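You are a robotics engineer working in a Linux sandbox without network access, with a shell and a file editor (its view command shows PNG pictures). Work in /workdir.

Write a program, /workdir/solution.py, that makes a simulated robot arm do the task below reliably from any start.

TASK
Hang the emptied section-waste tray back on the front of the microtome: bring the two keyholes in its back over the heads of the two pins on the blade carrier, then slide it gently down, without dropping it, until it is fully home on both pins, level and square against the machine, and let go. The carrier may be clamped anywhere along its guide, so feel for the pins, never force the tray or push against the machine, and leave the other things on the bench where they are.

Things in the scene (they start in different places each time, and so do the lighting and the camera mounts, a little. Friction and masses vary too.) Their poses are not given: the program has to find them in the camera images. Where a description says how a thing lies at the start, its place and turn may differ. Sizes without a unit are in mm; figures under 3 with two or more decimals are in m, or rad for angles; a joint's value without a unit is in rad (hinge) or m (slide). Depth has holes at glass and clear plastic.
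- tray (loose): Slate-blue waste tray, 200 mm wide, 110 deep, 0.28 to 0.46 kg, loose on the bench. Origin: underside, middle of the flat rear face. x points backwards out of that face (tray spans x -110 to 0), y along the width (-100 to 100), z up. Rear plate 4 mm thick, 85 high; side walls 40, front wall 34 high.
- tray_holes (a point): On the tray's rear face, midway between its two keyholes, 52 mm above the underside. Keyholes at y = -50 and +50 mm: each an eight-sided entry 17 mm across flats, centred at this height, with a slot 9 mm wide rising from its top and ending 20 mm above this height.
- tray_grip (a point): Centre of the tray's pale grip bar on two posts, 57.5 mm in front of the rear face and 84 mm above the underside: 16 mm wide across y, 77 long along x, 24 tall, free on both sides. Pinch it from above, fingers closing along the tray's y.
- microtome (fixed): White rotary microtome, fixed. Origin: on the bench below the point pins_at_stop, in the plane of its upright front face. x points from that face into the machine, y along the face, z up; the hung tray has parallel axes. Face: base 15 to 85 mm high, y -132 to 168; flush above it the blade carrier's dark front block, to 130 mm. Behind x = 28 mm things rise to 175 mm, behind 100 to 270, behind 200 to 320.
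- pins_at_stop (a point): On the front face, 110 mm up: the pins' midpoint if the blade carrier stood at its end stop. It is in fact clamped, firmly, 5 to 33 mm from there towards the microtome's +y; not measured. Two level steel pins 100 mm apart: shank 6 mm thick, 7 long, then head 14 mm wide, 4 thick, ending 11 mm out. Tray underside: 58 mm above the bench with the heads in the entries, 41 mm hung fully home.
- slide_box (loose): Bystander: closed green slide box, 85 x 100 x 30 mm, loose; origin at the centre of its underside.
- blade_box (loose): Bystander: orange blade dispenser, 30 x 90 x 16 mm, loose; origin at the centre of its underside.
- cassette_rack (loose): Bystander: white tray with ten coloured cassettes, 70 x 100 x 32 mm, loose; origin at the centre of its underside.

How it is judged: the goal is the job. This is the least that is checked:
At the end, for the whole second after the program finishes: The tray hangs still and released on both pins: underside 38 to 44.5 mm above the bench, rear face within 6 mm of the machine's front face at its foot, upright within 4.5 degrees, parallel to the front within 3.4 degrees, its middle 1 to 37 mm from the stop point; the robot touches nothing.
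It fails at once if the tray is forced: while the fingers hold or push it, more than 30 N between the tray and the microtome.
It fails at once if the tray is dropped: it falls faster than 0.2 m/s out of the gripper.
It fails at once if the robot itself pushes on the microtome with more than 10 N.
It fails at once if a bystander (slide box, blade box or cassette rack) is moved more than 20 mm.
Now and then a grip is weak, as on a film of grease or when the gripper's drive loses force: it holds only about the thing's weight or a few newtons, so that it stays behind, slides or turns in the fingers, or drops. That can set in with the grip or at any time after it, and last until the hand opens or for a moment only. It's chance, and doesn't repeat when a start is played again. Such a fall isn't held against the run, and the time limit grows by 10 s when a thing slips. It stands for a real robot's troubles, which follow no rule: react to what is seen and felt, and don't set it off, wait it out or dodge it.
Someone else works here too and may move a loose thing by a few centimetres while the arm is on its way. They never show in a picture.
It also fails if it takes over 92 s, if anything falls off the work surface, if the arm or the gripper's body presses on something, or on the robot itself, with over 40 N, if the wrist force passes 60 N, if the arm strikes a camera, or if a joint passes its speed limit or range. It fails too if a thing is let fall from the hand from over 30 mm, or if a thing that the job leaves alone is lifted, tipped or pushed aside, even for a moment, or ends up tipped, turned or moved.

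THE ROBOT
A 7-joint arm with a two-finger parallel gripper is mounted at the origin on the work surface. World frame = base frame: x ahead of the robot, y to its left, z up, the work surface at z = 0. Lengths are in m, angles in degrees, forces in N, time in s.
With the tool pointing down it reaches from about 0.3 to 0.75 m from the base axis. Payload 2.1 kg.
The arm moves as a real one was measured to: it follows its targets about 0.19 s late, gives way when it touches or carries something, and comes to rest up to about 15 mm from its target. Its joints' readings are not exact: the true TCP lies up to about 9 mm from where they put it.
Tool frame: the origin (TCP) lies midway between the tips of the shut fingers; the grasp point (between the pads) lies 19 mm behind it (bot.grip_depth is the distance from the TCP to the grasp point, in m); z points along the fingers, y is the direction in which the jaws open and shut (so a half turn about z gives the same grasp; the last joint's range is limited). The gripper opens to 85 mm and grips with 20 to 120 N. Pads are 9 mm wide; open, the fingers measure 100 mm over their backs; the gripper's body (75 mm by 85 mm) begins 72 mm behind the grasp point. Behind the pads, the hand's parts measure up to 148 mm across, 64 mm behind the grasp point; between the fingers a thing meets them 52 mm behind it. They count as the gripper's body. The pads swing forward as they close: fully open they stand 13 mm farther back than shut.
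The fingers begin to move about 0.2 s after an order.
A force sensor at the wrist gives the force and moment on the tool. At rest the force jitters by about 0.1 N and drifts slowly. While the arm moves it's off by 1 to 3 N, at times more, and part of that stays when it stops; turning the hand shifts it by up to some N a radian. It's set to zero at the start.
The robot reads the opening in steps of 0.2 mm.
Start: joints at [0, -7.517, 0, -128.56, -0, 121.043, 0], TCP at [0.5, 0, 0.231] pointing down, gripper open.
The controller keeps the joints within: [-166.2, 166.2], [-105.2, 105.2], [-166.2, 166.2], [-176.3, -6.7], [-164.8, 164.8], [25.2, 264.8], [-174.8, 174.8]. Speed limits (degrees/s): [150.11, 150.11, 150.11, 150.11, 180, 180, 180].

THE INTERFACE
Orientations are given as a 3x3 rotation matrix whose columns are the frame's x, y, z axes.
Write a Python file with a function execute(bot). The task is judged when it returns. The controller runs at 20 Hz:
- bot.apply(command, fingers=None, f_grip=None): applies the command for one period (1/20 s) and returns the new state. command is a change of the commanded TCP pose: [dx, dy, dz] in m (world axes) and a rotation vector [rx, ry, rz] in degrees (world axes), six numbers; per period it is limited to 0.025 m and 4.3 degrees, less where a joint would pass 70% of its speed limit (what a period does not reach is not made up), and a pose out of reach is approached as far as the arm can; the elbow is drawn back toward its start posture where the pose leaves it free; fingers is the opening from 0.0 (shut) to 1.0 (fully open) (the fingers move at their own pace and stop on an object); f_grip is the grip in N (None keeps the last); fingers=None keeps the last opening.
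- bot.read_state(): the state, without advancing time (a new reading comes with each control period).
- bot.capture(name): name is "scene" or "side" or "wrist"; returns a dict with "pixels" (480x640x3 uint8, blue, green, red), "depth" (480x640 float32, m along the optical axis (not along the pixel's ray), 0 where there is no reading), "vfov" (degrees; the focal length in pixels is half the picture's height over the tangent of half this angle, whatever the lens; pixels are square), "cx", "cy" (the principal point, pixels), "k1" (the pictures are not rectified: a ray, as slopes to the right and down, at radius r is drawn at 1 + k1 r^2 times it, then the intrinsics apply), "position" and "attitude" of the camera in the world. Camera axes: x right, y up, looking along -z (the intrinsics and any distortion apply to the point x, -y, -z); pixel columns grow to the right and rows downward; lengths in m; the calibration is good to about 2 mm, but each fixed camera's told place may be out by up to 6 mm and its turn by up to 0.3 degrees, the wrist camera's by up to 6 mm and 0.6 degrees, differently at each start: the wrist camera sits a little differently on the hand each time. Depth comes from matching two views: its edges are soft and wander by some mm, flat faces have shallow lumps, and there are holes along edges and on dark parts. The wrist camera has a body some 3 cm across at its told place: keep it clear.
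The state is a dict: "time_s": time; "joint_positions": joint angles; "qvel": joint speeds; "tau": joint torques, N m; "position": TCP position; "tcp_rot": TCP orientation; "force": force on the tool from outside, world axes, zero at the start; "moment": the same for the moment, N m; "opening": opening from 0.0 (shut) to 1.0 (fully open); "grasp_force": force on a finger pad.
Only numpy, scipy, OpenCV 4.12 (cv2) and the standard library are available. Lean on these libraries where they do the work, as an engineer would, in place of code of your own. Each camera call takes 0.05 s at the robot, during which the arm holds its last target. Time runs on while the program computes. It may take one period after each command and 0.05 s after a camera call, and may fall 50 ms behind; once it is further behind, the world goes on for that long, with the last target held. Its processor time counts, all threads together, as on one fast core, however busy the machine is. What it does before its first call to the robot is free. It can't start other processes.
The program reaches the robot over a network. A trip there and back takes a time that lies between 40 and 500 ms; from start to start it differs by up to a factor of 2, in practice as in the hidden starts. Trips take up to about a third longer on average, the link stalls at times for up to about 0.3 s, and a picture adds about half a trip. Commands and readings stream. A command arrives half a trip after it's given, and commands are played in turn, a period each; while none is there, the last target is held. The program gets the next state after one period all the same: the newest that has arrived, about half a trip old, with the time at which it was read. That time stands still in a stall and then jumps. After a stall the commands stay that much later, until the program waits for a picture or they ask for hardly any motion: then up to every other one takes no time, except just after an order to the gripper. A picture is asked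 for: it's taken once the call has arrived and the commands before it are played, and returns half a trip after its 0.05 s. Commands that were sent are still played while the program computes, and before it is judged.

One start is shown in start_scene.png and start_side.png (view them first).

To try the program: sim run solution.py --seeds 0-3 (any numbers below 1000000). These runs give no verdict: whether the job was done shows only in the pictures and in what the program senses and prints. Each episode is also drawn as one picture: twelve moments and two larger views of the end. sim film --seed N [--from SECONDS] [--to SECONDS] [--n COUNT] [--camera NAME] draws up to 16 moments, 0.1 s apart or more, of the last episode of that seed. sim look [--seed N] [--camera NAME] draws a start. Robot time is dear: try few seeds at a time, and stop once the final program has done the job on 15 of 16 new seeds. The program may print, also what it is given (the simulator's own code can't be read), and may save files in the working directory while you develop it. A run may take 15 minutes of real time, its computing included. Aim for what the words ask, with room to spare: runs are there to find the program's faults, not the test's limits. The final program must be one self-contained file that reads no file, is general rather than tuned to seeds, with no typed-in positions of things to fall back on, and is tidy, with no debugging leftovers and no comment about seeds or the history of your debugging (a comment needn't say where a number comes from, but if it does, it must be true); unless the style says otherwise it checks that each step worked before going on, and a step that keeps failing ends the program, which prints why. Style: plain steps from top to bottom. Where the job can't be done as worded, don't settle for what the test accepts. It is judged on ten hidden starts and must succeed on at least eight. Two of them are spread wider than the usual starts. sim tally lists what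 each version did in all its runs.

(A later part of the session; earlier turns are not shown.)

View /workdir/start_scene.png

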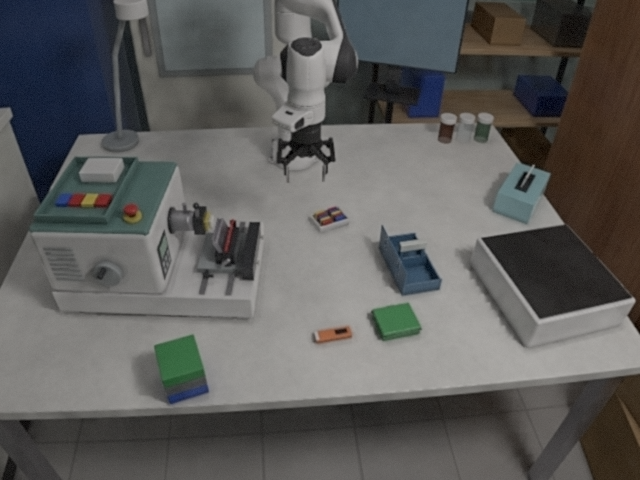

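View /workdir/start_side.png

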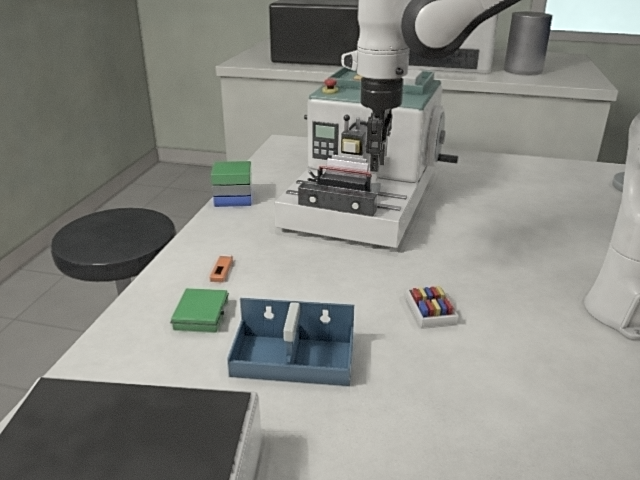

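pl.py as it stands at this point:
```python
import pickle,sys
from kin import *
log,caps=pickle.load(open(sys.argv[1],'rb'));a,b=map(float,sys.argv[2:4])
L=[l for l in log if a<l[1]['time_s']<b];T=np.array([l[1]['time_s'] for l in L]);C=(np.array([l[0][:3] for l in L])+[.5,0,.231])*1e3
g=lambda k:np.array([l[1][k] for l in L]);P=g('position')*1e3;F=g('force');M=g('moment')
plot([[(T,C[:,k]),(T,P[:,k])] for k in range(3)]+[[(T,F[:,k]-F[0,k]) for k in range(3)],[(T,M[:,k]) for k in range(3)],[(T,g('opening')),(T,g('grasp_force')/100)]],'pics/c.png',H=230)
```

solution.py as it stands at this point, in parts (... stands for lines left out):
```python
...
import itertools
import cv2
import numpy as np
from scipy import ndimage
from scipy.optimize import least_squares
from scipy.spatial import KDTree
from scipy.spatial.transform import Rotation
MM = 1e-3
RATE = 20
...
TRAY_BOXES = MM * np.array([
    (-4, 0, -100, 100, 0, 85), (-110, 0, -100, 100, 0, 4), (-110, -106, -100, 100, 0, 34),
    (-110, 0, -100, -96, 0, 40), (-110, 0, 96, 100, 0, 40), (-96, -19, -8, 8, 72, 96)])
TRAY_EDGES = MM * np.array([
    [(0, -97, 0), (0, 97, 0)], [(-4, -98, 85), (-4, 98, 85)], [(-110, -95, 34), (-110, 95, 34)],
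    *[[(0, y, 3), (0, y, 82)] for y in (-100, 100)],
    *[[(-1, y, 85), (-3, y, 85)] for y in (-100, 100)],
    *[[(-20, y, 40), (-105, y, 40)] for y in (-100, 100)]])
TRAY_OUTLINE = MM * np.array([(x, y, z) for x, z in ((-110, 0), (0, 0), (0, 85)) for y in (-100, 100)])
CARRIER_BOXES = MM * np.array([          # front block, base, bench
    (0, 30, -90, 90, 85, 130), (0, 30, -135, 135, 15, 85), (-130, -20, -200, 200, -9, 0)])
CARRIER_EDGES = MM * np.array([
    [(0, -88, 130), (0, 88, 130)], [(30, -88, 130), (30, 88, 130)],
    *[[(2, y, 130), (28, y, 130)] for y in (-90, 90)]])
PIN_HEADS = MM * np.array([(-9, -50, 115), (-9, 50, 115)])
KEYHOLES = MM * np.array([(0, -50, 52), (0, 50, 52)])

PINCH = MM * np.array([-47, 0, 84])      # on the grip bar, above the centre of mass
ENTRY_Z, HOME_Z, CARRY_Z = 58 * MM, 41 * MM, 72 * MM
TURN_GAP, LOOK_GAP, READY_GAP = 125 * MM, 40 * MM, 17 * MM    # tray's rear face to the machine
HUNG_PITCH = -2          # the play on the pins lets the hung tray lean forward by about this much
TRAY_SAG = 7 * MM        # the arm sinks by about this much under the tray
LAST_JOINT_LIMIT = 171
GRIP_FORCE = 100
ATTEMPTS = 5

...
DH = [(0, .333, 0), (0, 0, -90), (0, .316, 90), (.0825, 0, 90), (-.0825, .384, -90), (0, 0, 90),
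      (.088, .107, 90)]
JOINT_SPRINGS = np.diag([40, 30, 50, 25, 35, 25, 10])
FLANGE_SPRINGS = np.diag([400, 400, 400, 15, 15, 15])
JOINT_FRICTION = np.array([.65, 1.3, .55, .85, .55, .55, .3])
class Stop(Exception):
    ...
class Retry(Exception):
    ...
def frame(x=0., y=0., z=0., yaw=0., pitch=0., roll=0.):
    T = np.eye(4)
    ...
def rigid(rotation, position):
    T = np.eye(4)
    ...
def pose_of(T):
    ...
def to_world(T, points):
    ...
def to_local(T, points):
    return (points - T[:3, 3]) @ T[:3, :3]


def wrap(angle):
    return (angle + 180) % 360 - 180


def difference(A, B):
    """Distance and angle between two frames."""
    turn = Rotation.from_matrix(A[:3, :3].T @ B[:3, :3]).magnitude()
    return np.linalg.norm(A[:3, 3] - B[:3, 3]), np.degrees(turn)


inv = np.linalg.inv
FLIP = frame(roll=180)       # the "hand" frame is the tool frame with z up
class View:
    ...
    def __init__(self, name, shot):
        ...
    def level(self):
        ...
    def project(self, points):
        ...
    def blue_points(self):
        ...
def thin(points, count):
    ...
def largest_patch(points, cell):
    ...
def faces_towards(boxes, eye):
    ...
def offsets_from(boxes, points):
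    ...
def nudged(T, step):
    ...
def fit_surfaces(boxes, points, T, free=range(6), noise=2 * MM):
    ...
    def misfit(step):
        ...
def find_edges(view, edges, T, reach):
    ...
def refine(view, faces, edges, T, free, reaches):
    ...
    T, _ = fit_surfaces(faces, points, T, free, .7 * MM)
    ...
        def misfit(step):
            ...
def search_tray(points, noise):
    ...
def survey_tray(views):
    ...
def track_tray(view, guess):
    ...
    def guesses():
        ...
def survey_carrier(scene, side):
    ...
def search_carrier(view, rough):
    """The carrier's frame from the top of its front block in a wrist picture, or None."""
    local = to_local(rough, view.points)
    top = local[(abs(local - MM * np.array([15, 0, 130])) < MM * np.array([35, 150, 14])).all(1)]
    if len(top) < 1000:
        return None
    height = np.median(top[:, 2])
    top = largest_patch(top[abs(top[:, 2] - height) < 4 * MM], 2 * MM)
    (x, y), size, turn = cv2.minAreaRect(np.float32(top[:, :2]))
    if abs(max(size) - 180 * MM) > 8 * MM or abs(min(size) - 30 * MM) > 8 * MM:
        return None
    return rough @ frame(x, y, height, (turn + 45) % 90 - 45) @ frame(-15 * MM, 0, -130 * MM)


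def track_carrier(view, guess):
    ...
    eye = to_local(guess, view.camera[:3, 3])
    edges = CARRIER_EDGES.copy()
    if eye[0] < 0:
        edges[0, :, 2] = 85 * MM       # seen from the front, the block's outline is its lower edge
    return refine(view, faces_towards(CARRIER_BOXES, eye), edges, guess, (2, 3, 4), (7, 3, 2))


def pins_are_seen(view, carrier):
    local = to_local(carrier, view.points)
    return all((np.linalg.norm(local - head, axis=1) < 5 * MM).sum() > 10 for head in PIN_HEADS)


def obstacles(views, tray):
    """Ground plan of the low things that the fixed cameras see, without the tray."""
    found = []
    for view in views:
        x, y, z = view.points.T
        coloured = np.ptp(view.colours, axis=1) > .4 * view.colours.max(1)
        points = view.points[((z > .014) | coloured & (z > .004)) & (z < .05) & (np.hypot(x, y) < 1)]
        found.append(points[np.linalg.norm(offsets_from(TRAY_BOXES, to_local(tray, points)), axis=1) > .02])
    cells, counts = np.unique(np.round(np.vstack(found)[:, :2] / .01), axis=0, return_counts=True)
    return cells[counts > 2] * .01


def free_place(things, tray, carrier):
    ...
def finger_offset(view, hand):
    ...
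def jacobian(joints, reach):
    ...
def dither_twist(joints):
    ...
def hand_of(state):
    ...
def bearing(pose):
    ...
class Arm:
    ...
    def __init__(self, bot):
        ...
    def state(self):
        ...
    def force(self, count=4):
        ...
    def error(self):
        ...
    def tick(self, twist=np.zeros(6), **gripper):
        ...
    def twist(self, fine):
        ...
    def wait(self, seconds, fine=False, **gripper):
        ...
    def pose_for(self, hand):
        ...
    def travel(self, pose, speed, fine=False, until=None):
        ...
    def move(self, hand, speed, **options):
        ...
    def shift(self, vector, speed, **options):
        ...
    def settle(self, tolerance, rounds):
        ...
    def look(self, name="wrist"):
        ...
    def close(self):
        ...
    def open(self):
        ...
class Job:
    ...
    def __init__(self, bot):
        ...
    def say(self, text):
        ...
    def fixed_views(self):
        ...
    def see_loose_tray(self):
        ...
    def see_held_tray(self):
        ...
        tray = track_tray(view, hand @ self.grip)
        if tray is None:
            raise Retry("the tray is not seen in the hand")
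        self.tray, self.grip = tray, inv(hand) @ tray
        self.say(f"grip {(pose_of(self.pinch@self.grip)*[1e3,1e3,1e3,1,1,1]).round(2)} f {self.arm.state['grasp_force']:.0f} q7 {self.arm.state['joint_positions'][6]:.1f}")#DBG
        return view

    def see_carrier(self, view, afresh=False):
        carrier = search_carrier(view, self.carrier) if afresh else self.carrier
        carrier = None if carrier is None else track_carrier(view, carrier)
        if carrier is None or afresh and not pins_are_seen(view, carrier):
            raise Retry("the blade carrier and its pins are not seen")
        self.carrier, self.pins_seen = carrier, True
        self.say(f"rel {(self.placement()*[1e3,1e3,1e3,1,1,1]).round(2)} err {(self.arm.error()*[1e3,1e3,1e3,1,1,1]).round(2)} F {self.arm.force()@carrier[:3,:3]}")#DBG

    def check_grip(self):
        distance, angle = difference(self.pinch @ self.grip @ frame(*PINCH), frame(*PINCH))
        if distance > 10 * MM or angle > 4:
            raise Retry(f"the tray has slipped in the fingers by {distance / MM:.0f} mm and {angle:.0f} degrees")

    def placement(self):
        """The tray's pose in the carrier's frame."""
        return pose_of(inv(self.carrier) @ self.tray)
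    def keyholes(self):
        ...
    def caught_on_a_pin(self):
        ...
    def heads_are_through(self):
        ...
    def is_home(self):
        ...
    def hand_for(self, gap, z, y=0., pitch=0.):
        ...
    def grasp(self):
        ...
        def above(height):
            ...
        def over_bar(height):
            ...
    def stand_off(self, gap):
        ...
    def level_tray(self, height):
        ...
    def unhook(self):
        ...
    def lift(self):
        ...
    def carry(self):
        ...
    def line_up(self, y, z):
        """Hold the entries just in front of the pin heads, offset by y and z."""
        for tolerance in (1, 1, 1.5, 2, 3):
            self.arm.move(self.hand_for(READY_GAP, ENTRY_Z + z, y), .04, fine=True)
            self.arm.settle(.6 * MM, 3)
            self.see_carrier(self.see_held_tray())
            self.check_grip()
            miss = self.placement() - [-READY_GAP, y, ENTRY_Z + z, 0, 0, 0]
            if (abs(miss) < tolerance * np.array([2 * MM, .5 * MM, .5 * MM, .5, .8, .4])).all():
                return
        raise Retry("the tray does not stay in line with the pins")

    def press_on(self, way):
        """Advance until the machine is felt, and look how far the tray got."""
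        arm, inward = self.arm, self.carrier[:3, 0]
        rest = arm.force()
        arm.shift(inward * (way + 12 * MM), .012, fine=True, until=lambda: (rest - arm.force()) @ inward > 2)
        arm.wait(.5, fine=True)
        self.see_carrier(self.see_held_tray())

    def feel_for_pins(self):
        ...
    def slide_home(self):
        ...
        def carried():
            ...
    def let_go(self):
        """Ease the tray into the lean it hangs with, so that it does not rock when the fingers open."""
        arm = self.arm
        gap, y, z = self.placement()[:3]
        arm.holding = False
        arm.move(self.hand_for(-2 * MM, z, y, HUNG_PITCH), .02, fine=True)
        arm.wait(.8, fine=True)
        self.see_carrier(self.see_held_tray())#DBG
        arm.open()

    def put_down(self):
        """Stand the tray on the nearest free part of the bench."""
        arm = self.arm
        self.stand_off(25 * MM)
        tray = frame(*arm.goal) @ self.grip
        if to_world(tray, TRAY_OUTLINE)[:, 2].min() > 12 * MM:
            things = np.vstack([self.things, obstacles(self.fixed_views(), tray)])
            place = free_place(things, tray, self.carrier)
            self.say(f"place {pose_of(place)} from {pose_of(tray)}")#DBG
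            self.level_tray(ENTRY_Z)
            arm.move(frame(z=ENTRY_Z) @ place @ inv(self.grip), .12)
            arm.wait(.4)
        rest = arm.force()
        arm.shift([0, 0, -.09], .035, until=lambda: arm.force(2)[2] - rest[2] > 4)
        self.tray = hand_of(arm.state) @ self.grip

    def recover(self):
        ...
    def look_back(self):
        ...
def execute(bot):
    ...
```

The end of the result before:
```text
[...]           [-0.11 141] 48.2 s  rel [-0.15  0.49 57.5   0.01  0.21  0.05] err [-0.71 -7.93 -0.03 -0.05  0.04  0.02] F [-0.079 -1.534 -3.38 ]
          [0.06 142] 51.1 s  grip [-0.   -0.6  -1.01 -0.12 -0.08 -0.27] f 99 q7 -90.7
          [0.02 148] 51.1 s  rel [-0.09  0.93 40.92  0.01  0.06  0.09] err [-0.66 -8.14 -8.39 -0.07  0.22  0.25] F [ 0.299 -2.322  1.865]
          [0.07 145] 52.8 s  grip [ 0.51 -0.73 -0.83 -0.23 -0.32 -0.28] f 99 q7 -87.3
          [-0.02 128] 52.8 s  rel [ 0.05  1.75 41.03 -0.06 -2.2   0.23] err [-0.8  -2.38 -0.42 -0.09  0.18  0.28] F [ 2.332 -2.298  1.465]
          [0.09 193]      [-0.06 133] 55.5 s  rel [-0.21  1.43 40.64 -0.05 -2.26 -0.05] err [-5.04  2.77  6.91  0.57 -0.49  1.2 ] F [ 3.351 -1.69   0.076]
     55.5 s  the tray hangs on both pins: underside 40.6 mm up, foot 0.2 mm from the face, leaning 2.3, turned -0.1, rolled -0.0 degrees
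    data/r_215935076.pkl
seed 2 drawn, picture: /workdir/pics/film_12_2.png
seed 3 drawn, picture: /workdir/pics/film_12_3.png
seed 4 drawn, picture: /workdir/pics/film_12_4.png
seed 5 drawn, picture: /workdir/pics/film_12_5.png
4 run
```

```bash
cd /workdir; cat > v3.py <<'E'
import pickle,sys,cv2,numpy as np
ims=[]
for a in sys.argv[1:]:
    f,t=a.split(':');log,caps=pickle.load(open(f'data/r_{f}.pkl','rb'))
    ims.append(min([c for c in caps if c[0]=='wrist'],key=lambda c:abs(c[2]['time_s']-float(t)))[1]['pixels'])
while len(ims)%3:ims.append(ims[0]*0)
cv2.imwrite('pics/a.png',np.vstack([np.hstack(ims[i:i+3]) for i in range(0,len(ims),3)]))
E
python3 v3.py 215935076:20.1 215935076:37.9 215892119:17.6 215908335:20.2 215888058:21.8 215888058:27.6; python3 pl.py data/r_215908335.pkl 6 17; cp pics/c.png pics/d.png;  python3 pl.py data/r_215935076.pkl 5 30
```

View /workdir/pics/a.png

View /workdir/pics/d.png

View /workdir/pics/c.png

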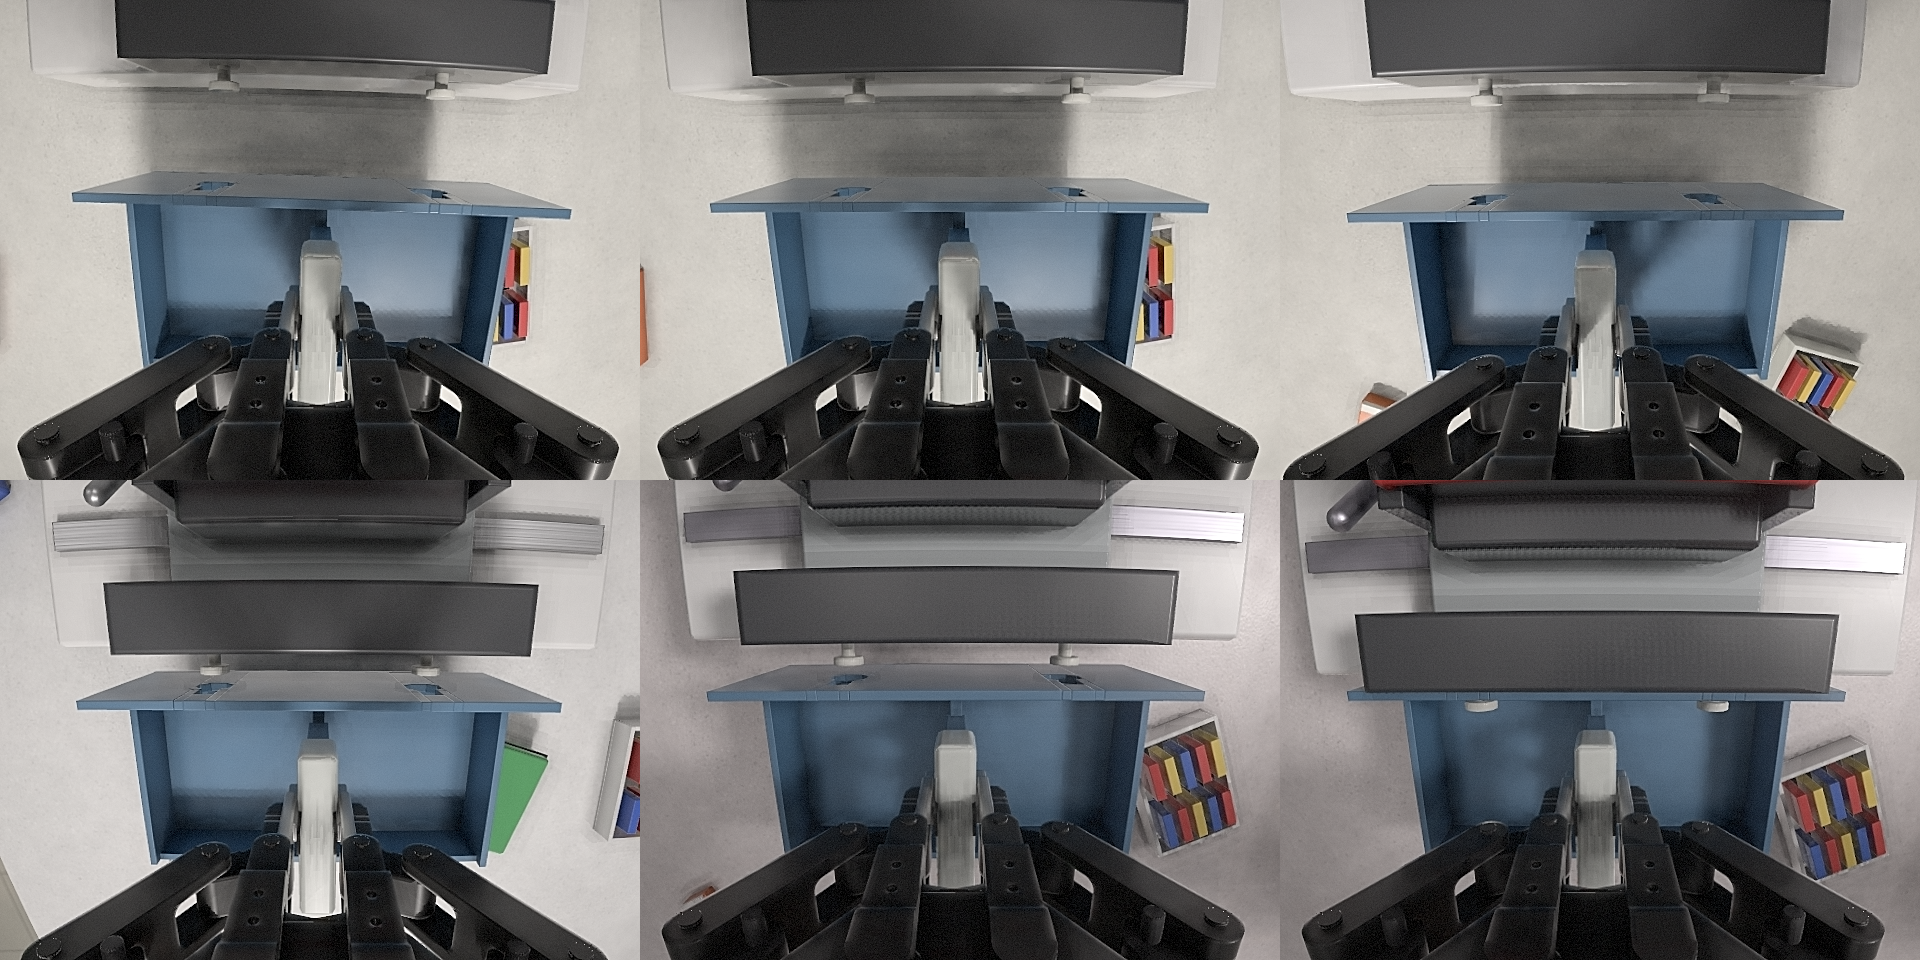

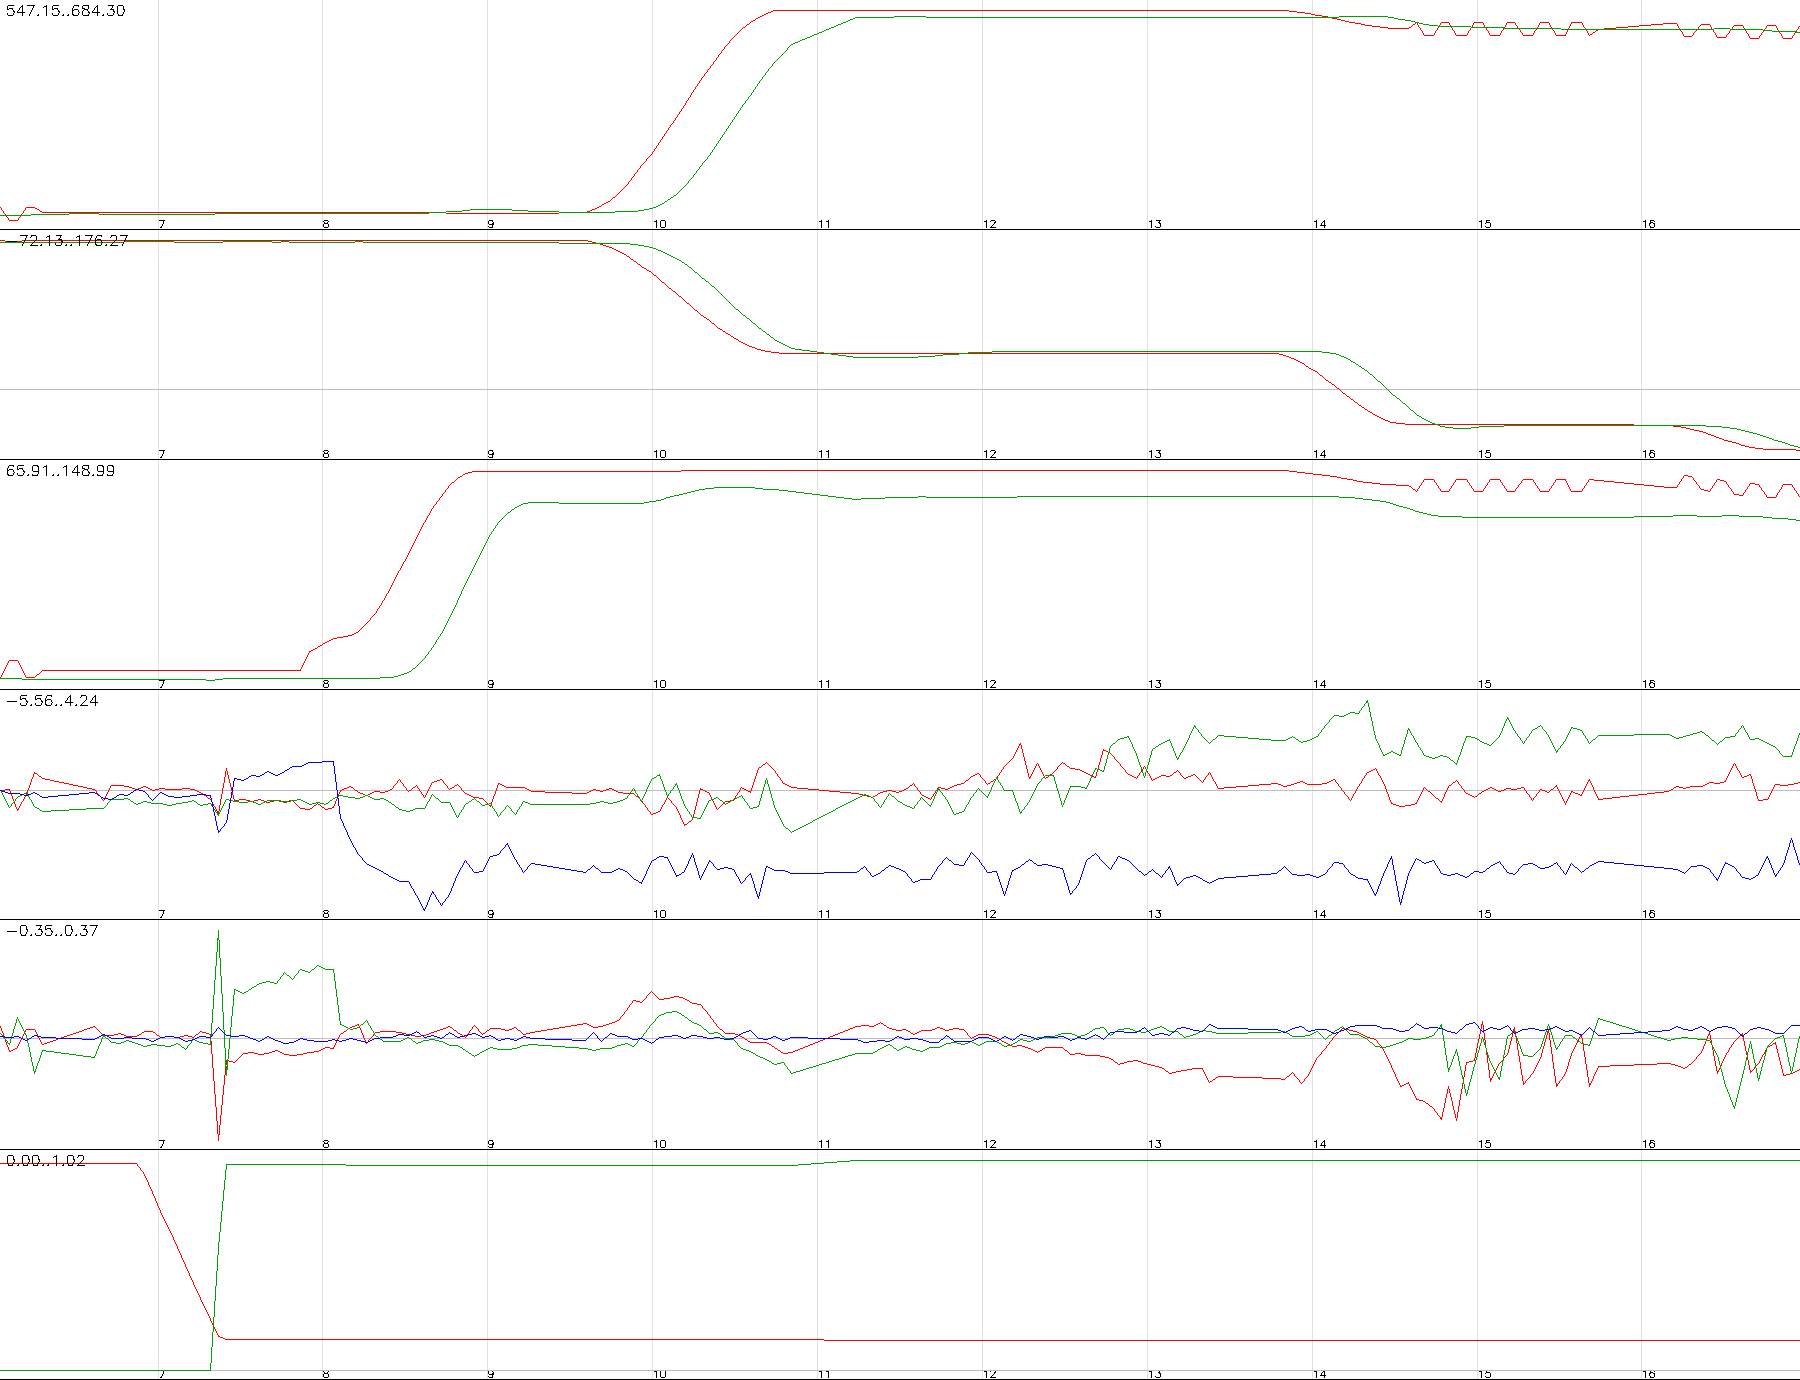

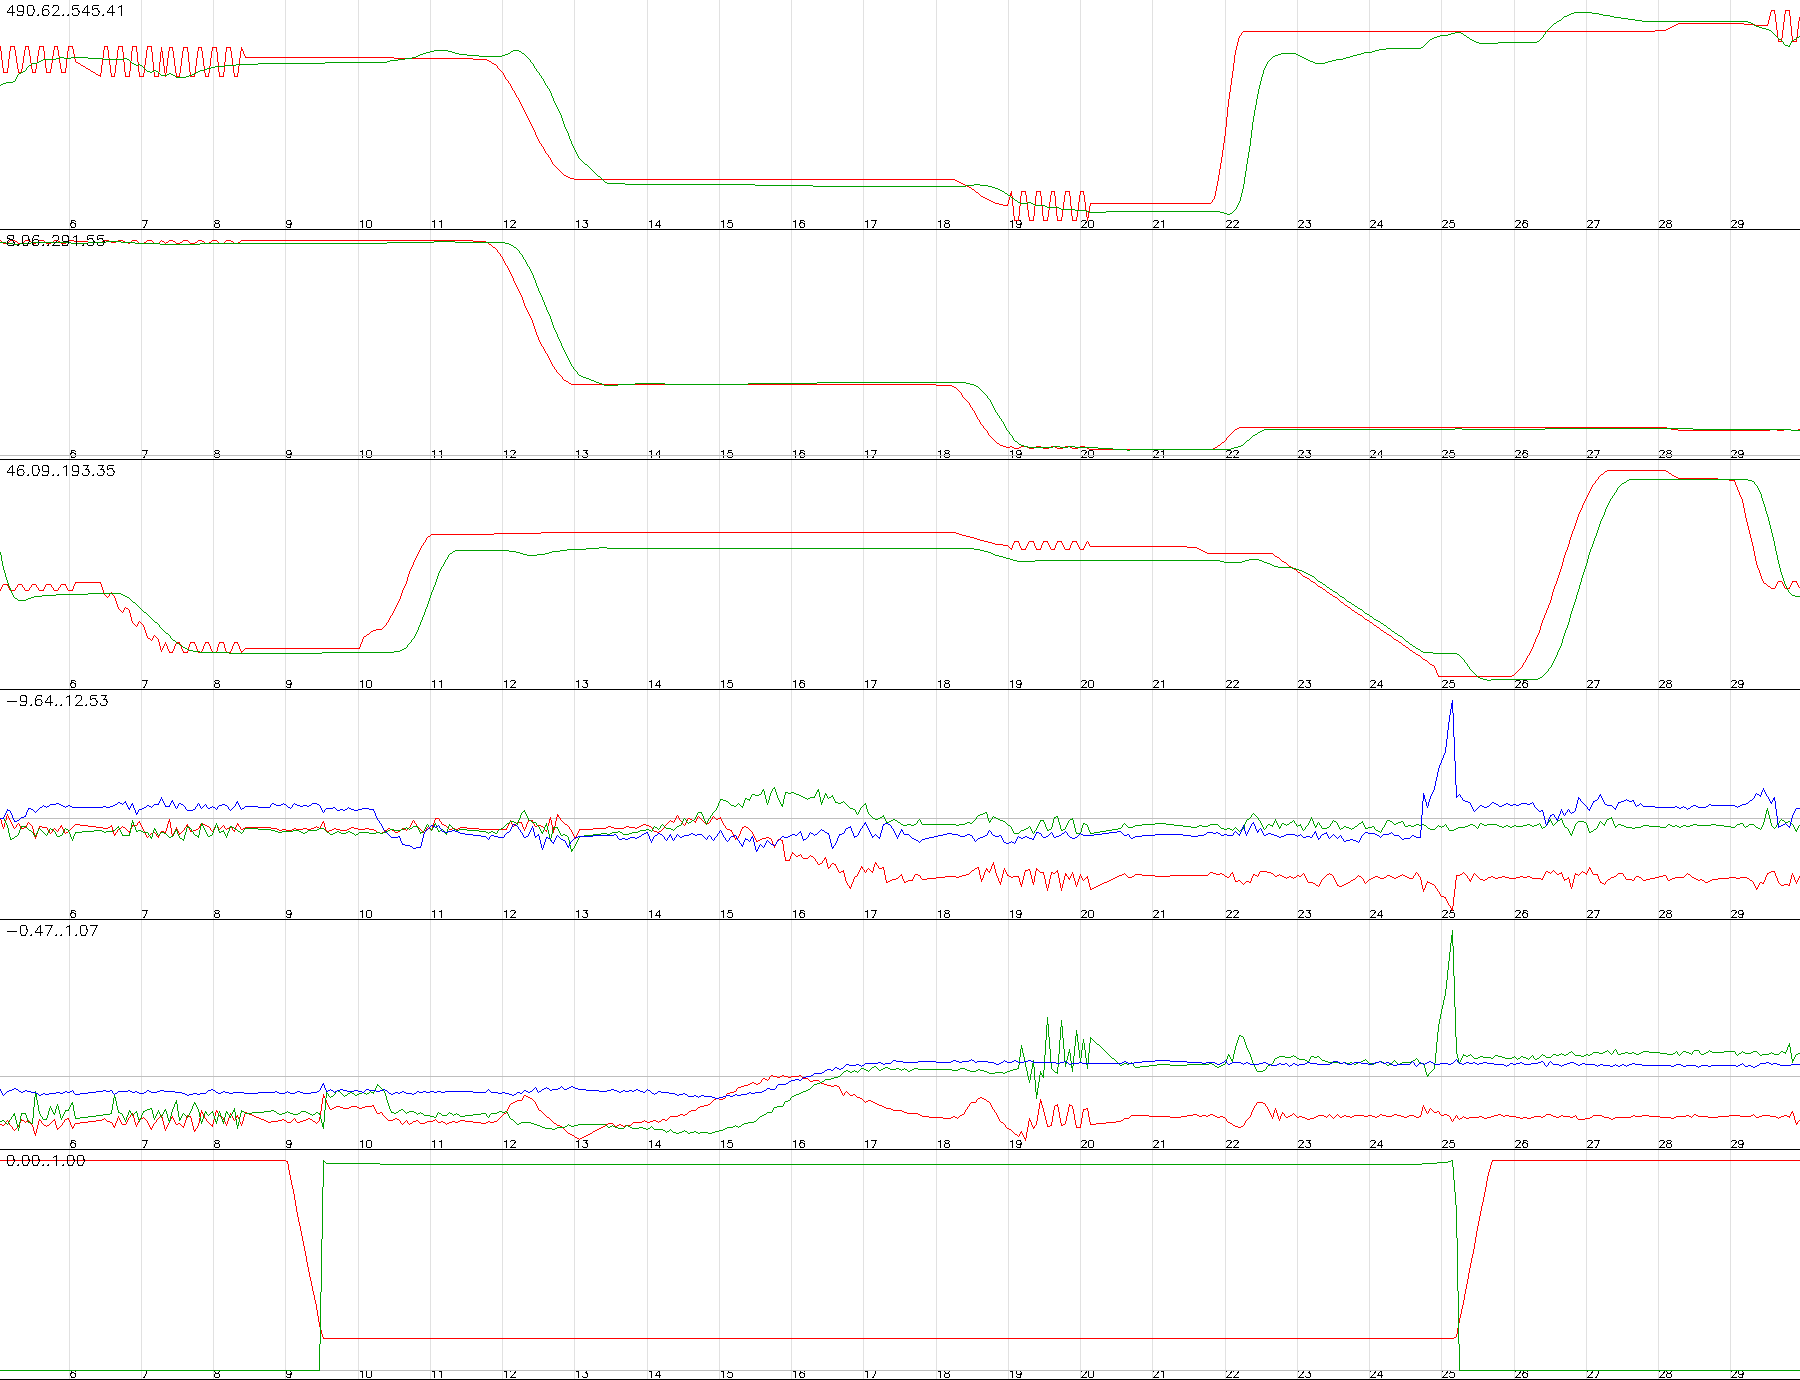

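```bash
cd /workdir; python3 - <<'E'
s=open('solution.py').read()
def rep(a,b):
    global s
    assert s.count(a)==1,a
    s=s.replace(a,b)
old=s[s.index("    (x, y), size, turn = cv2.minAreaRect(np.float32(top"):s.index("def pins_are_seen")]
rep(old,'''    turn = (cv2.minAreaRect(np.float32(top[:, :2]))[2] + 45) % 90 - 45
    (front, right, _), (_, left, _) = np.percentile(to_local(frame(yaw=turn), top), [.5, 99.5], axis=0)
    if abs(left - right - 180 * MM) > 8 * MM:
        return None
    carrier = rough @ frame(yaw=turn) @ frame(front, (left + right) / 2, height - 130 * MM)
    local = to_local(carrier, view.points)
    pins_show = all((np.linalg.norm(local - head, axis=1) < 6 * MM).sum() > 10 for head in PIN_HEADS)
    return carrier if pins_show else None


def track_carrier(view, guess):
    """The carrier's frame in a wrist picture, starting from a close guess, or None."""
    faces = faces_towards(CARRIER_BOXES, to_local(guess, view.camera[:3, 3]))
    return refine(view, faces, CARRIER_EDGES, guess, (2, 3, 4), (7, 3, 2))


''')
rep(s[s.index("def pins_are_seen"):s.index("def obstacles")],"")
rep('from the top of its front block in a wrist picture, or None."""','from the top of its front block in a wrist picture, if both pins show."""')
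rep(s[s.index("    def see_carrier"):s.index('        self.say(f"rel')],'''    def see_carrier(self, view, afresh=False):
        found = search_carrier(view, self.carrier) if afresh else None
        if found is not None:
            self.carrier, self.pins_seen = found, True
        carrier = track_carrier(view, self.carrier) if self.pins_seen else None
        if carrier is not None:
            self.carrier = carrier
        elif found is None:
            raise Retry("the blade carrier and its pins are not seen")
        carrier=self.carrier;print("" if not afresh else " miss" if found is None else " f%s"%(pose_of(inv(carrier)@found)*[1e3,1e3,1e3,1,1,1]).round(1),end="")#DBG
''')
rep("""            self.see_carrier(self.see_held_tray())
            self.check_grip()
""","""            self.see_carrier(self.see_held_tray(), afresh=True)
            self.check_grip()
""")
rep("125 * MM, 40 * MM, 17 * MM","125 * MM, 35 * MM, 17 * MM")
rep("""        distance, angle = difference(self.pinch @ self.grip @ frame(*PINCH), frame(*PINCH))
        if distance > 10 * MM or angle > 4:
""","""        slip = pose_of(frame(*-PINCH) @ self.pinch @ self.grip @ frame(*PINCH))
        distance, angle = np.linalg.norm(slip[:3]), abs(slip[4:]).max()
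        if distance > 10 * MM or angle > 4 or abs(slip[3]) > 10:
""")
rep(s[s.index("def difference"):s.index("inv = np")],"")
rep("""        self.tray = hand_of(arm.state) @ self.grip
""","""        arm.goal[2] = arm.state["position"][2]
        self.tray = hand_of(arm.state) @ self.grip
""")
rep("        self.see_carrier(self.see_held_tray())#DBG\n","")
open('solution.py','w').write(s)
E
cat solution.py rec.py > run.py; sim run run.py --seeds 6-11 > o.txt; cut -c1-190 o.txt
```

```text
seed 6: ran (35.32 s, 1.59 s of it while the program computed)
  peaks (forces smoothed over 0.04 s; joint_speed as a share of its limit): {'wrist_N': 5.89, 'joint_speed': 0.54}
  printed:
      0.6 s  tray [ 0.627  0.243  0.01  80.032  0.     0.   ] carrier [  0.619  -0.063   0.    -98.901   0.      0.   ] [-0.     0.002  0.019]
          [0.16 261]  3.2 s  tray [ 0.635  0.231  0.006 81.307  0.225 -0.553] q7 117.1
          [0.19 286]  5.1 s  tray [ 0.635  0.231  0.006 81.338  0.271 -0.564] q7 116.4
          [0.14 302]  7.4 s  tray [ 0.634  0.231  0.006 81.399  0.253 -0.49 ] q7 115.9
          [0.21 274] 10.3 s  grip [ 1.81 -0.31 -0.71 -0.12 -0.19  0.1 ] f 98 q7 115.9
          [0.21 273] 11.1 s  grip [ 1.69 -0.28 -0.8  -0.11 -0.14  0.11] f 98 q7 112.8
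          [0.20 275] 14.9 s  grip [ 2.   -0.37 -0.73 -0.05 -0.17  0.11] f 98 q7 -64.5
          [0.23 276] 17.1 s  grip [ 1.84 -0.45 -0.83 -0.07 -0.13  0.09] f 98 q7 -77.7
          [0.17 107] f[-0.5 -2.   0.1 -0.1  0.2 -0.8] 17.1 s  rel [-45.57 -23.6   55.88  -0.67   0.02  -1.82] err [-1.47  0.46  3.05  0.13 -0.19 -1.09] F [ 2.917 -4.983 -4.123]
          [0.23 265] 20.8 s  grip [ 1.79 -0.4  -0.84 -0.06 -0.08  0.07] f 98 q7 -82.5
          [0.22 148] f[ 0.3 -0.   0.4  0.   0.2 -0. ] 20.8 s  rel [-18.44   1.2   57.78   0.08   0.38  -0.09] err [ 0.06 -0.18 -0.03 -0.12  0.16 -0.02] F [ 2.432 -5.067 -3.951]
          [0.22 262] 23.6 s  grip [ 1.81 -0.45 -0.85 -0.06 -0.1   0.06] f 98 q7 -82.4
          [0.29 148] f[ 0.6 -0.2  0.5  0.1  0.  -0. ] 23.6 s  rel [-17.2    0.07  58.11  -0.03   0.02   0.03] err [-0.34 -0.08  0.07  0.01  0.01  0.01] F [ 2.403 -5.215 -3.829]
          [0.22 169] 26.7 s  grip [ 1.58 -0.41 -0.96 -0.03  0.05  0.12] f 98 q7 -84.4
          [0.12 147] 26.7 s  rel [-0.03  0.63 57.87 -0.01  0.11  0.21] err [-1.29 -8.5  -0.26  0.01  0.09  0.12] F [-1.106 -4.846 -4.291]
          [0.19 151] 29.7 s  grip [ 1.97 -0.77 -0.55 -0.13 -0.26 -0.05] f 99 q7 -84.6
          [0.11 148] 29.7 s  rel [ 0.03 -0.28 40.96 -0.06 -0.07  0.12] err [-0.09 -8.86 -9.38 -0.05  0.32  0.2 ] F [-0.786 -5.694  0.583]
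          [0.21 202]      [-0.04 146] 33.6 s  rel [ 0.21  0.39 40.4   0.02 -2.4   0.06] err [-4.7  -0.63 -2.38  0.18  0.28  1.37] F [ 2.416 -4.921  0.17 ]
     33.6 s  the tray hangs on both pins: underside 40.4 mm up, foot -0.2 mm from the face, leaning 2.4, turned 0.0, rolled 0.1 degrees
    data/r_216086112.pkl
seed 7: ran (33.89 s, 1.92 s of it while the program computed)
  peaks (forces smoothed over 0.04 s; joint_speed as a share of its limit): {'wrist_N': 10.04, 'joint_speed': 0.44}
  printed:
      0.8 s  tray [   0.553    0.231    0.005 -168.29     0.       0.   ] carrier [  0.473  -0.199   0.    -95.636   0.      0.   ] [ 0.    -0.     0.019]
          [0.16 262]  2.6 s  tray [   0.563    0.22     0.002 -166.265    0.967    0.07 ] q7 11.2
          [0.13 264]  4.5 s  tray [   0.561    0.22     0.002 -166.203    0.971    0.196] q7 9.0
          [0.15 298]  6.9 s  tray [   0.56     0.219    0.002 -166.178    1.001    0.231] q7 8.2
          [0.18 270]  9.9 s  grip [-0.08  0.22 -1.03 -0.03 -0.04 -0.18] f 98 q7 8.1
          [0.22 268] 12.1 s  grip [-0.11  0.14 -1.07 -0.02 -0.01 -0.18] f 98 q7 -10.1
          [0.20 267] 14.1 s  grip [-0.19  0.1  -0.93 -0.   -0.   -0.14] f 98 q7 -78.1
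          [0.20 271] 16.5 s  grip [-0.22  0.08 -1.02 -0.03  0.02 -0.18] f 98 q7 -97.7
          [0.14 146] f[-0.  -1.   0.1  0.2  0.  -0.4] 16.5 s  rel [-45.81  -3.04  61.81  -0.65   0.06  -1.33] err [ 2.66 -1.83 -1.42  0.17 -0.03 -0.84] F [-0.758 -3.461 -3.004]
          [0.21 255] 18.7 s  grip [-0.3   0.06 -1.05 -0.05  0.06 -0.2 ] f 98 q7 -102.2
          [0.23 143] f[ 0.2  0.1  0.4 -0.3  0.1  0. ] 18.7 s  rel [-18.24   1.7   57.45   0.16   0.3   -0.  ] err [-0.39 -0.28  0.27 -0.06  0.13  0.  ] F [-0.747 -3.273 -3.172]
          [0.20 257] 21.6 s  grip [-0.27  0.03 -1.05 -0.04  0.05 -0.23] f 98 q7 -102.0
          [0.25 144] f[ 0.5  0.   0.4 -0.   0.1 -0. ] 21.6 s  rel [-17.5   -0.18  58.06  -0.01   0.2    0.04] err [-0.17 -0.53 -0.02 -0.06  0.15  0.05] F [-0.86  -3.507 -3.152]
          [0.20 165] 24.8 s  grip [-0.51 -0.03 -1.11 -0.11  0.19 -0.24] f 98 q7 -104.2
          [0.11 130] 24.8 s  rel [ 0.44  0.36 56.87 -0.71  0.35 -0.21] err [-0.54 -9.37  0.44 -0.06  0.24 -0.15] F [-4.958 -3.149 -3.031]
          [0.20 145] 28.0 s  grip [-0.13 -0.23 -0.81 -0.09 -0.08 -0.33] f 99 q7 -104.2
          [0.16 147] 28.0 s  rel [ 0.07  1.03 41.03 -0.01 -0.05  0.08] err [-0.92 -9.41 -8.94 -0.09  0.25  0.26] F [-5.056 -4.143  2.845]
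          [0.18 191]      [0.03 115] 32.0 s  rel [ 0.94  1.48 40.63 -0.56 -2.22 -0.01] err [-4.49  4.01  2.06  0.65 -0.66  1.23] F [-0.99  -3.376 -0.015]
     32.0 s  the tray hangs on both pins: underside 40.6 mm up, foot -0.9 mm from the face, leaning 2.2, turned -0.6, rolled -0.0 degrees
    data/r_216093401.pkl
seed 8: ran (33.72 s, 1.64 s of it while the program computed)
  peaks (forces smoothed over 0.04 s; joint_speed as a share of its limit): {'wrist_N': 6.2, 'joint_speed': 0.44}; upsets: ['tray was moved 16 mm at 2.8 s']
  printed:
      0.8 s  tray [   0.479    0.156    0.005 -159.952    0.       0.   ] carrier [  0.514  -0.182   0.    -95.093   0.      0.   ] [ 0.001 -0.001  0.019]
          [-0.16 263]  2.1 s  tray [   0.484    0.159    0.002 -163.252    0.718   -0.137] q7 -0.3
          [-0.13 302]  4.1 s  tray [   0.493    0.171    0.002 -163.159    0.764   -0.085] q7 1.9
          [-0.13 299]  5.7 s  tray [   0.493    0.171    0.002 -163.213    0.678   -0.1  ] q7 2.8
          [-0.11 302]  8.1 s  tray [   0.492    0.171    0.002 -163.174    0.736   -0.021] q7 2.9
          [-0.04 273] 10.9 s  grip [ 1.55 -0.44 -0.27  0.03  0.1  -0.18] f 99 q7 2.9
          [-0.10 271] 12.6 s  grip [ 1.5  -0.49 -0.18  0.    0.14 -0.22] f 99 q7 -15.0
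          [-0.03 272] 14.2 s  grip [ 1.45 -0.57 -0.25  0.06  0.13 -0.27] f 99 q7 -77.8
          [-0.06 273] 16.4 s  grip [ 1.44 -0.55 -0.25  0.04  0.12 -0.22] f 99 q7 -95.9
          [-0.13 148] f[-0.3 -0.6 -0.3 -0.   0.4 -0.3] 16.4 s  rel [-34.38 -12.15  60.64  -0.55   0.55  -0.99] err [ 2.24 -1.45 -0.55  0.03  0.15 -0.8 ] F [-1.709  6.933 -3.565]
          [0.01 261] 20.5 s  grip [ 1.45 -0.58 -0.31  0.06  0.11 -0.26] f 99 q7 -97.3
          [-0.02 148] f[ 0.2 -0.3  0.  -0.1  0.1  0. ] 20.5 s  rel [-17.36   0.89  58.09   0.05   0.04   0.01] err [-0.64  0.21  0.15 -0.02  0.    0.01] F [-1.779  7.111 -3.385]
          [-0.02 260] 22.3 s  grip [ 1.42 -0.56 -0.35  0.06  0.12 -0.25] f 99 q7 -97.2
          [0.03 148] f[ 0.5 -0.1  0.   0.   0.1  0. ] 22.3 s  rel [-17.17  -0.13  58.14   0.05   0.07   0.04] err [ 0.03  0.06 -0.    0.01 -0.01 -0.  ] F [-1.613  7.124 -3.395]
          [-0.05 165] 25.2 s  grip [ 1.34 -0.62 -0.32 -0.03  0.18 -0.27] f 98 q7 -99.3
          [-0.11 148] 25.2 s  rel [-0.14 -0.   57.73 -0.02  0.13 -0.11] err [-0.34 -8.09  0.06 -0.05  0.11 -0.11] F [-5.295  7.499 -3.214]
          [-0.06 151] 28.1 s  grip [ 1.62 -0.77 -0.1  -0.02  0.02 -0.35] f 99 q7 -99.5
          [-0.22 147] 28.1 s  rel [ 0.22  0.43 40.76  0.   -0.05  0.05] err [-0.28 -8.3  -7.8  -0.08  0.25  0.1 ] F [-5.162  6.305  1.461]
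          [-0.08 198]      [-0.12 140] 32.0 s  rel [-0.21  1.58 40.94  0.01 -2.22  0.05] err [-5.07  1.09  0.78  0.36 -0.1   1.34] F [-1.664  7.162  0.178]
     32.0 s  the tray hangs on both pins: underside 40.9 mm up, foot 0.2 mm from the face, leaning 2.2, turned 0.0, rolled 0.0 degrees
    data/r_216096721.pkl
seed 9: ran (33.98 s, 1.61 s of it while the program computed)
  peaks (forces smoothed over 0.04 s; joint_speed as a share of its limit): {'wrist_N': 6.6, 'joint_speed': 0.48}; upsets: ['tray was moved 22 mm at 2.0 s']
  printed:
      0.7 s  tray [  0.585   0.14    0.004 150.721   0.      0.   ] carrier [  0.554  -0.071   0.    -85.479   0.      0.   ] [-0.001  0.003  0.019]
          [0.29 221]  2.1 s  tray [  0.572   0.121   0.003 151.29    0.434  -0.265] q7 38.8
          [0.32 266]  4.1 s  tray [  0.571   0.121   0.003 151.387   0.409  -0.225] q7 38.5
          [0.34 302]  6.5 s  tray [  0.571   0.121   0.003 151.393   0.376  -0.253] q7 37.8
          [0.41 270]  9.5 s  grip [-0.09 -0.53 -1.2  -0.23 -0.14 -0.06] f 98 q7 37.8
          [0.38 271] 10.3 s  grip [-0.04 -0.53 -1.12 -0.21 -0.14 -0.04] f 98 q7 37.8
          [0.34 268] 13.0 s  grip [-0.1  -0.74 -1.   -0.16 -0.16 -0.14] f 98 q7 -77.0
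          [0.37 268] 15.4 s  grip [-0.07 -0.85 -1.05 -0.23 -0.21 -0.13] f 98 q7 -93.4
          [0.32 145] f[-1.6 -1.   0.6 -0.1  0.7 -0.5] 15.4 s  rel [-44.63  -2.54  57.89  -1.32   0.71  -1.47] err [ 1.71  0.13  1.74  0.19 -0.01 -1.05] F [-3.558 -1.951 -4.431]
          [0.39 259] 18.8 s  grip [-0.13 -0.86 -1.1  -0.23 -0.17 -0.11] f 98 q7 -97.2
          [0.43 134] f[ 0.2 -0.1  0.8  0.   0.2 -0. ] 18.8 s  rel [-17.7    0.86  58.37   0.16   0.37   0.03] err [ 0.03 -0.13 -0.   -0.19  0.15  0.02] F [-3.738 -2.094 -4.398]
          [0.39 260] 21.7 s  grip [-0.14 -0.83 -1.1  -0.22 -0.17 -0.15] f 98 q7 -96.4
          [0.45 127] f[0.4 0.  0.7 0.1 0.  0. ] 21.7 s  rel [-17.08   0.17  58.16  -0.03  -0.02   0.01] err [-0.27 -0.03  0.03  0.04 -0.05  0.01] F [-3.693 -2.127 -4.412]
          [0.38 163] 25.0 s  grip [-0.43 -0.86 -1.23 -0.25  0.02 -0.13] f 98 q7 -98.6
          [0.34 135] 25.0 s  rel [-0.35  0.01 57.69 -0.08  0.28 -0.07] err [ 1.3  -9.2   0.14  0.01  0.12 -0.09] F [-7.769 -1.933 -4.226]
          [0.40 144] 28.2 s  grip [-0.02 -1.12 -0.97 -0.3  -0.27 -0.27] f 99 q7 -98.8
          [0.36 145] 28.2 s  rel [-0.02  0.38 41.    0.02  0.01  0.07] err [ 1.52 -9.63 -8.89 -0.07  0.27  0.11] F [-7.743 -3.095  1.087]
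          [0.39 200]      [0.27 146] 32.2 s  rel [-0.27  1.37 40.83 -0.14 -2.33 -0.01] err [-5.82  0.35 -0.83  0.37 -0.31  1.5 ] F [-3.868 -2.102  0.218]
     32.2 s  the tray hangs on both pins: underside 40.8 mm up, foot 0.3 mm from the face, leaning 2.3, turned -0.1, rolled -0.0 degrees
    data/r_216112309.pkl
seed 10: ran (33.93 s, 1.47 s of it while the program computed)
  peaks (forces smoothed over 0.04 s; joint_speed as a share of its limit): {'wrist_N': 6.14, 'joint_speed': 0.41}
  printed:
      0.7 s  tray [  0.533   0.132   0.001 -58.835   0.      0.   ] carrier [  0.57   -0.13    0.    -97.978   0.      0.   ] [ 0.002 -0.002  0.019]
          [0.39 242]  3.6 s  tray [  0.541   0.127  -0.001 -57.852  -0.263   0.829] q7 -101.8
          [0.36 287]  5.6 s  tray [  0.54    0.126  -0.001 -57.793  -0.366   0.75 ] q7 -104.5
          [0.34 293]  8.0 s  tray [  0.54    0.126  -0.001 -57.767  -0.357   0.743] q7 -104.4
          [0.43 269] 11.0 s  grip [ 0.37  0.45 -4.02  0.08 -0.15  0.13] f 101 q7 -104.4
          [0.38 268] 12.3 s  grip [ 0.47  0.43 -3.95  0.08 -0.21  0.12] f 101 q7 -115.4
          [0.38 264] 13.4 s  grip [ 0.46  0.38 -3.93  0.02 -0.17  0.14] f 101 q7 -92.6
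          [0.40 272] 15.9 s  grip [ 0.44  0.5  -4.01  0.08 -0.15  0.13] f 101 q7 -87.6
          [0.36 148] f[-0.6 -2.1  0.6  0.   0.3 -0.9] 15.9 s  rel [-42.08 -17.6   62.55  -0.9   -0.31  -1.53] err [ 1.25  0.18  1.94  0.09 -0.68 -0.65] F [ 2.41   1.497 -4.403]
          [0.43 253] 20.3 s  grip [ 0.43  0.47 -4.02  0.09 -0.17  0.11] f 101 q7 -90.7
          [0.48 136] f[-0.2 -0.4  0.9  0.2  0.2 -0. ] 20.3 s  rel [-18.1    1.46  58.24   0.02   0.24  -0.05] err [-0.78 -0.    0.14 -0.04  0.04  0.02] F [ 2.062  1.584 -4.471]
          [0.43 253] 22.1 s  grip [ 0.47  0.47 -4.03  0.08 -0.19  0.12] f 101 q7 -90.2
          [0.46 133] f[ 0.3  0.   0.8  0.1  0.1 -0. ] 22.1 s  rel [-17.01  -0.08  57.96  -0.02   0.     0.  ] err [ 0.02  0.08 -0.01  0.03 -0.01 -0.  ] F [ 2.472  1.587 -4.461]
          [0.40 166] 25.1 s  grip [ 0.19  0.45 -4.11  0.09 -0.01  0.13] f 101 q7 -92.0
          [0.35 147] 25.1 s  rel [-0.37  0.32 57.53 -0.04  0.29  0.02] err [-0.75 -7.53  0.15  0.05  0.16 -0.02] F [-0.748  1.572 -4.406]
          [0.41 151] 28.2 s  grip [ 0.76  0.02 -3.66 -0.03 -0.41 -0.08] f 102 q7 -92.2
          [0.40 148] 28.2 s  rel [-0.07  0.69 41.1  -0.04 -0.    0.08] err [ -0.58  -7.84 -10.07  -0.05   0.31   0.21] F [-0.775  0.568  1.505]
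          [0.45 198]      [0.28 137] 32.2 s  rel [ 0.01  1.47 40.63  0.01 -2.31 -0.03] err [-5.43  0.84 -1.39  0.23  0.09  1.46] F [2.315 1.685 0.058]
     32.2 s  the tray hangs on both pins: underside 40.6 mm up, foot -0.0 mm from the face, leaning 2.3, turned 0.0, rolled -0.0 degrees
    data/r_216174047.pkl
seed 11: ran (32.56 s, 1.43 s of it while the program computed)
  peaks (forces smoothed over 0.04 s; joint_speed as a share of its limit): {'wrist_N': 7.37, 'joint_speed': 0.56}
  printed:
      0.6 s  tray [ 0.544  0.276  0.006 71.771  0.     0.   ] carrier [   0.462   -0.168    0.    -100.887    0.       0.   ] [0.004 0.003 0.019]
          [-0.24 231]  3.3 s  tray [ 0.559  0.274 -0.    72.177 -0.203 -1.101] q7 132.0
          [-0.20 296]  5.2 s  tray [ 0.557  0.274 -0.001 72.276 -0.084 -1.087] q7 133.1
          [-0.15 298]  7.7 s  tray [ 0.557  0.274 -0.001 72.228  0.073 -1.111] q7 133.2
          [-0.14 274] 10.7 s  grip [ 1.41 -0.29 -0.56 -0.06 -0.26 -0.12] f 98 q7 132.9
          [-0.23 272] 12.7 s  grip [ 1.38 -0.25 -0.33 -0.06 -0.19 -0.2 ] f 98 q7 110.6
          [-0.15 273] 16.6 s  grip [ 1.36 -0.48 -0.55 -0.01 -0.09 -0.25] f 98 q7 -75.0
          [-0.18 275] 18.9 s  grip [ 1.41 -0.51 -0.48 -0.05 -0.2  -0.21] f 98 q7 -89.0
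          [-0.17 148] f[-0.2 -0.2 -0.4 -0.   0.3 -0.1] 18.9 s  rel [-35.71   7.93  65.62  -1.04  -0.25  -1.13] err [ 0.35 -1.24 -1.17  0.17 -0.45 -1.12] F [-1.636  2.32  -2.828]
          [-0.17 259] 21.0 s  grip [ 1.54 -0.5  -0.43 -0.06 -0.28 -0.22] f 98 q7 -92.9
          [-0.11 143] f[ 0.  -0.2 -0.2  0.   0.1 -0. ] 21.0 s  rel [-17.47  -0.4   58.16  -0.03   0.2   -0.05] err [ 0.37 -0.45 -0.08 -0.05  0.15 -0.05] F [-1.417  1.697 -2.925]
          [-0.18 169] 24.0 s  grip [ 1.53 -0.53 -0.38 -0.11 -0.25 -0.23] f 98 q7 -95.5
          [-0.25 147] 24.0 s  rel [-0.48  0.3  57.59 -0.09  0.4  -0.02] err [-0.81 -8.26 -0.05 -0.05  0.47  0.02] F [-5.084  2.006 -3.107]
          [-0.17 153] 26.9 s  grip [ 2.12 -0.9  -0.04 -0.2  -0.66 -0.44] f 99 q7 -95.9
          [-0.19 148] 26.9 s  rel [-0.06  1.23 40.96 -0.    0.03  0.14] err [-1.31 -8.39 -8.39 -0.16  0.56  0.29] F [-4.953  1.061  2.618]
          [-0.13 202]      [-0.24 126] 30.8 s  rel [-0.09  1.4  40.78 -0.04 -2.27 -0.01] err [-4.79  0.62  2.03  0.09  0.25  1.35] F [-1.512  1.524  0.271]
     30.8 s  the tray hangs on both pins: underside 40.8 mm up, foot 0.1 mm from the face, leaning 2.3, turned -0.0, rolled -0.0 degrees
    data/r_216173777.pkl
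seed 6 drawn, picture: /workdir/pics/film_18_6.png
seed 7 drawn, picture: /workdir/pics/film_18_7.png
seed 8 drawn, picture: /workdir/pics/film_18_8.png
seed 9 drawn, picture: /workdir/pics/film_18_9.png
seed 10 drawn, picture: /workdir/pics/film_18_10.png
seed 11 drawn, picture: /workdir/pics/film_18_11.png
6 run
```

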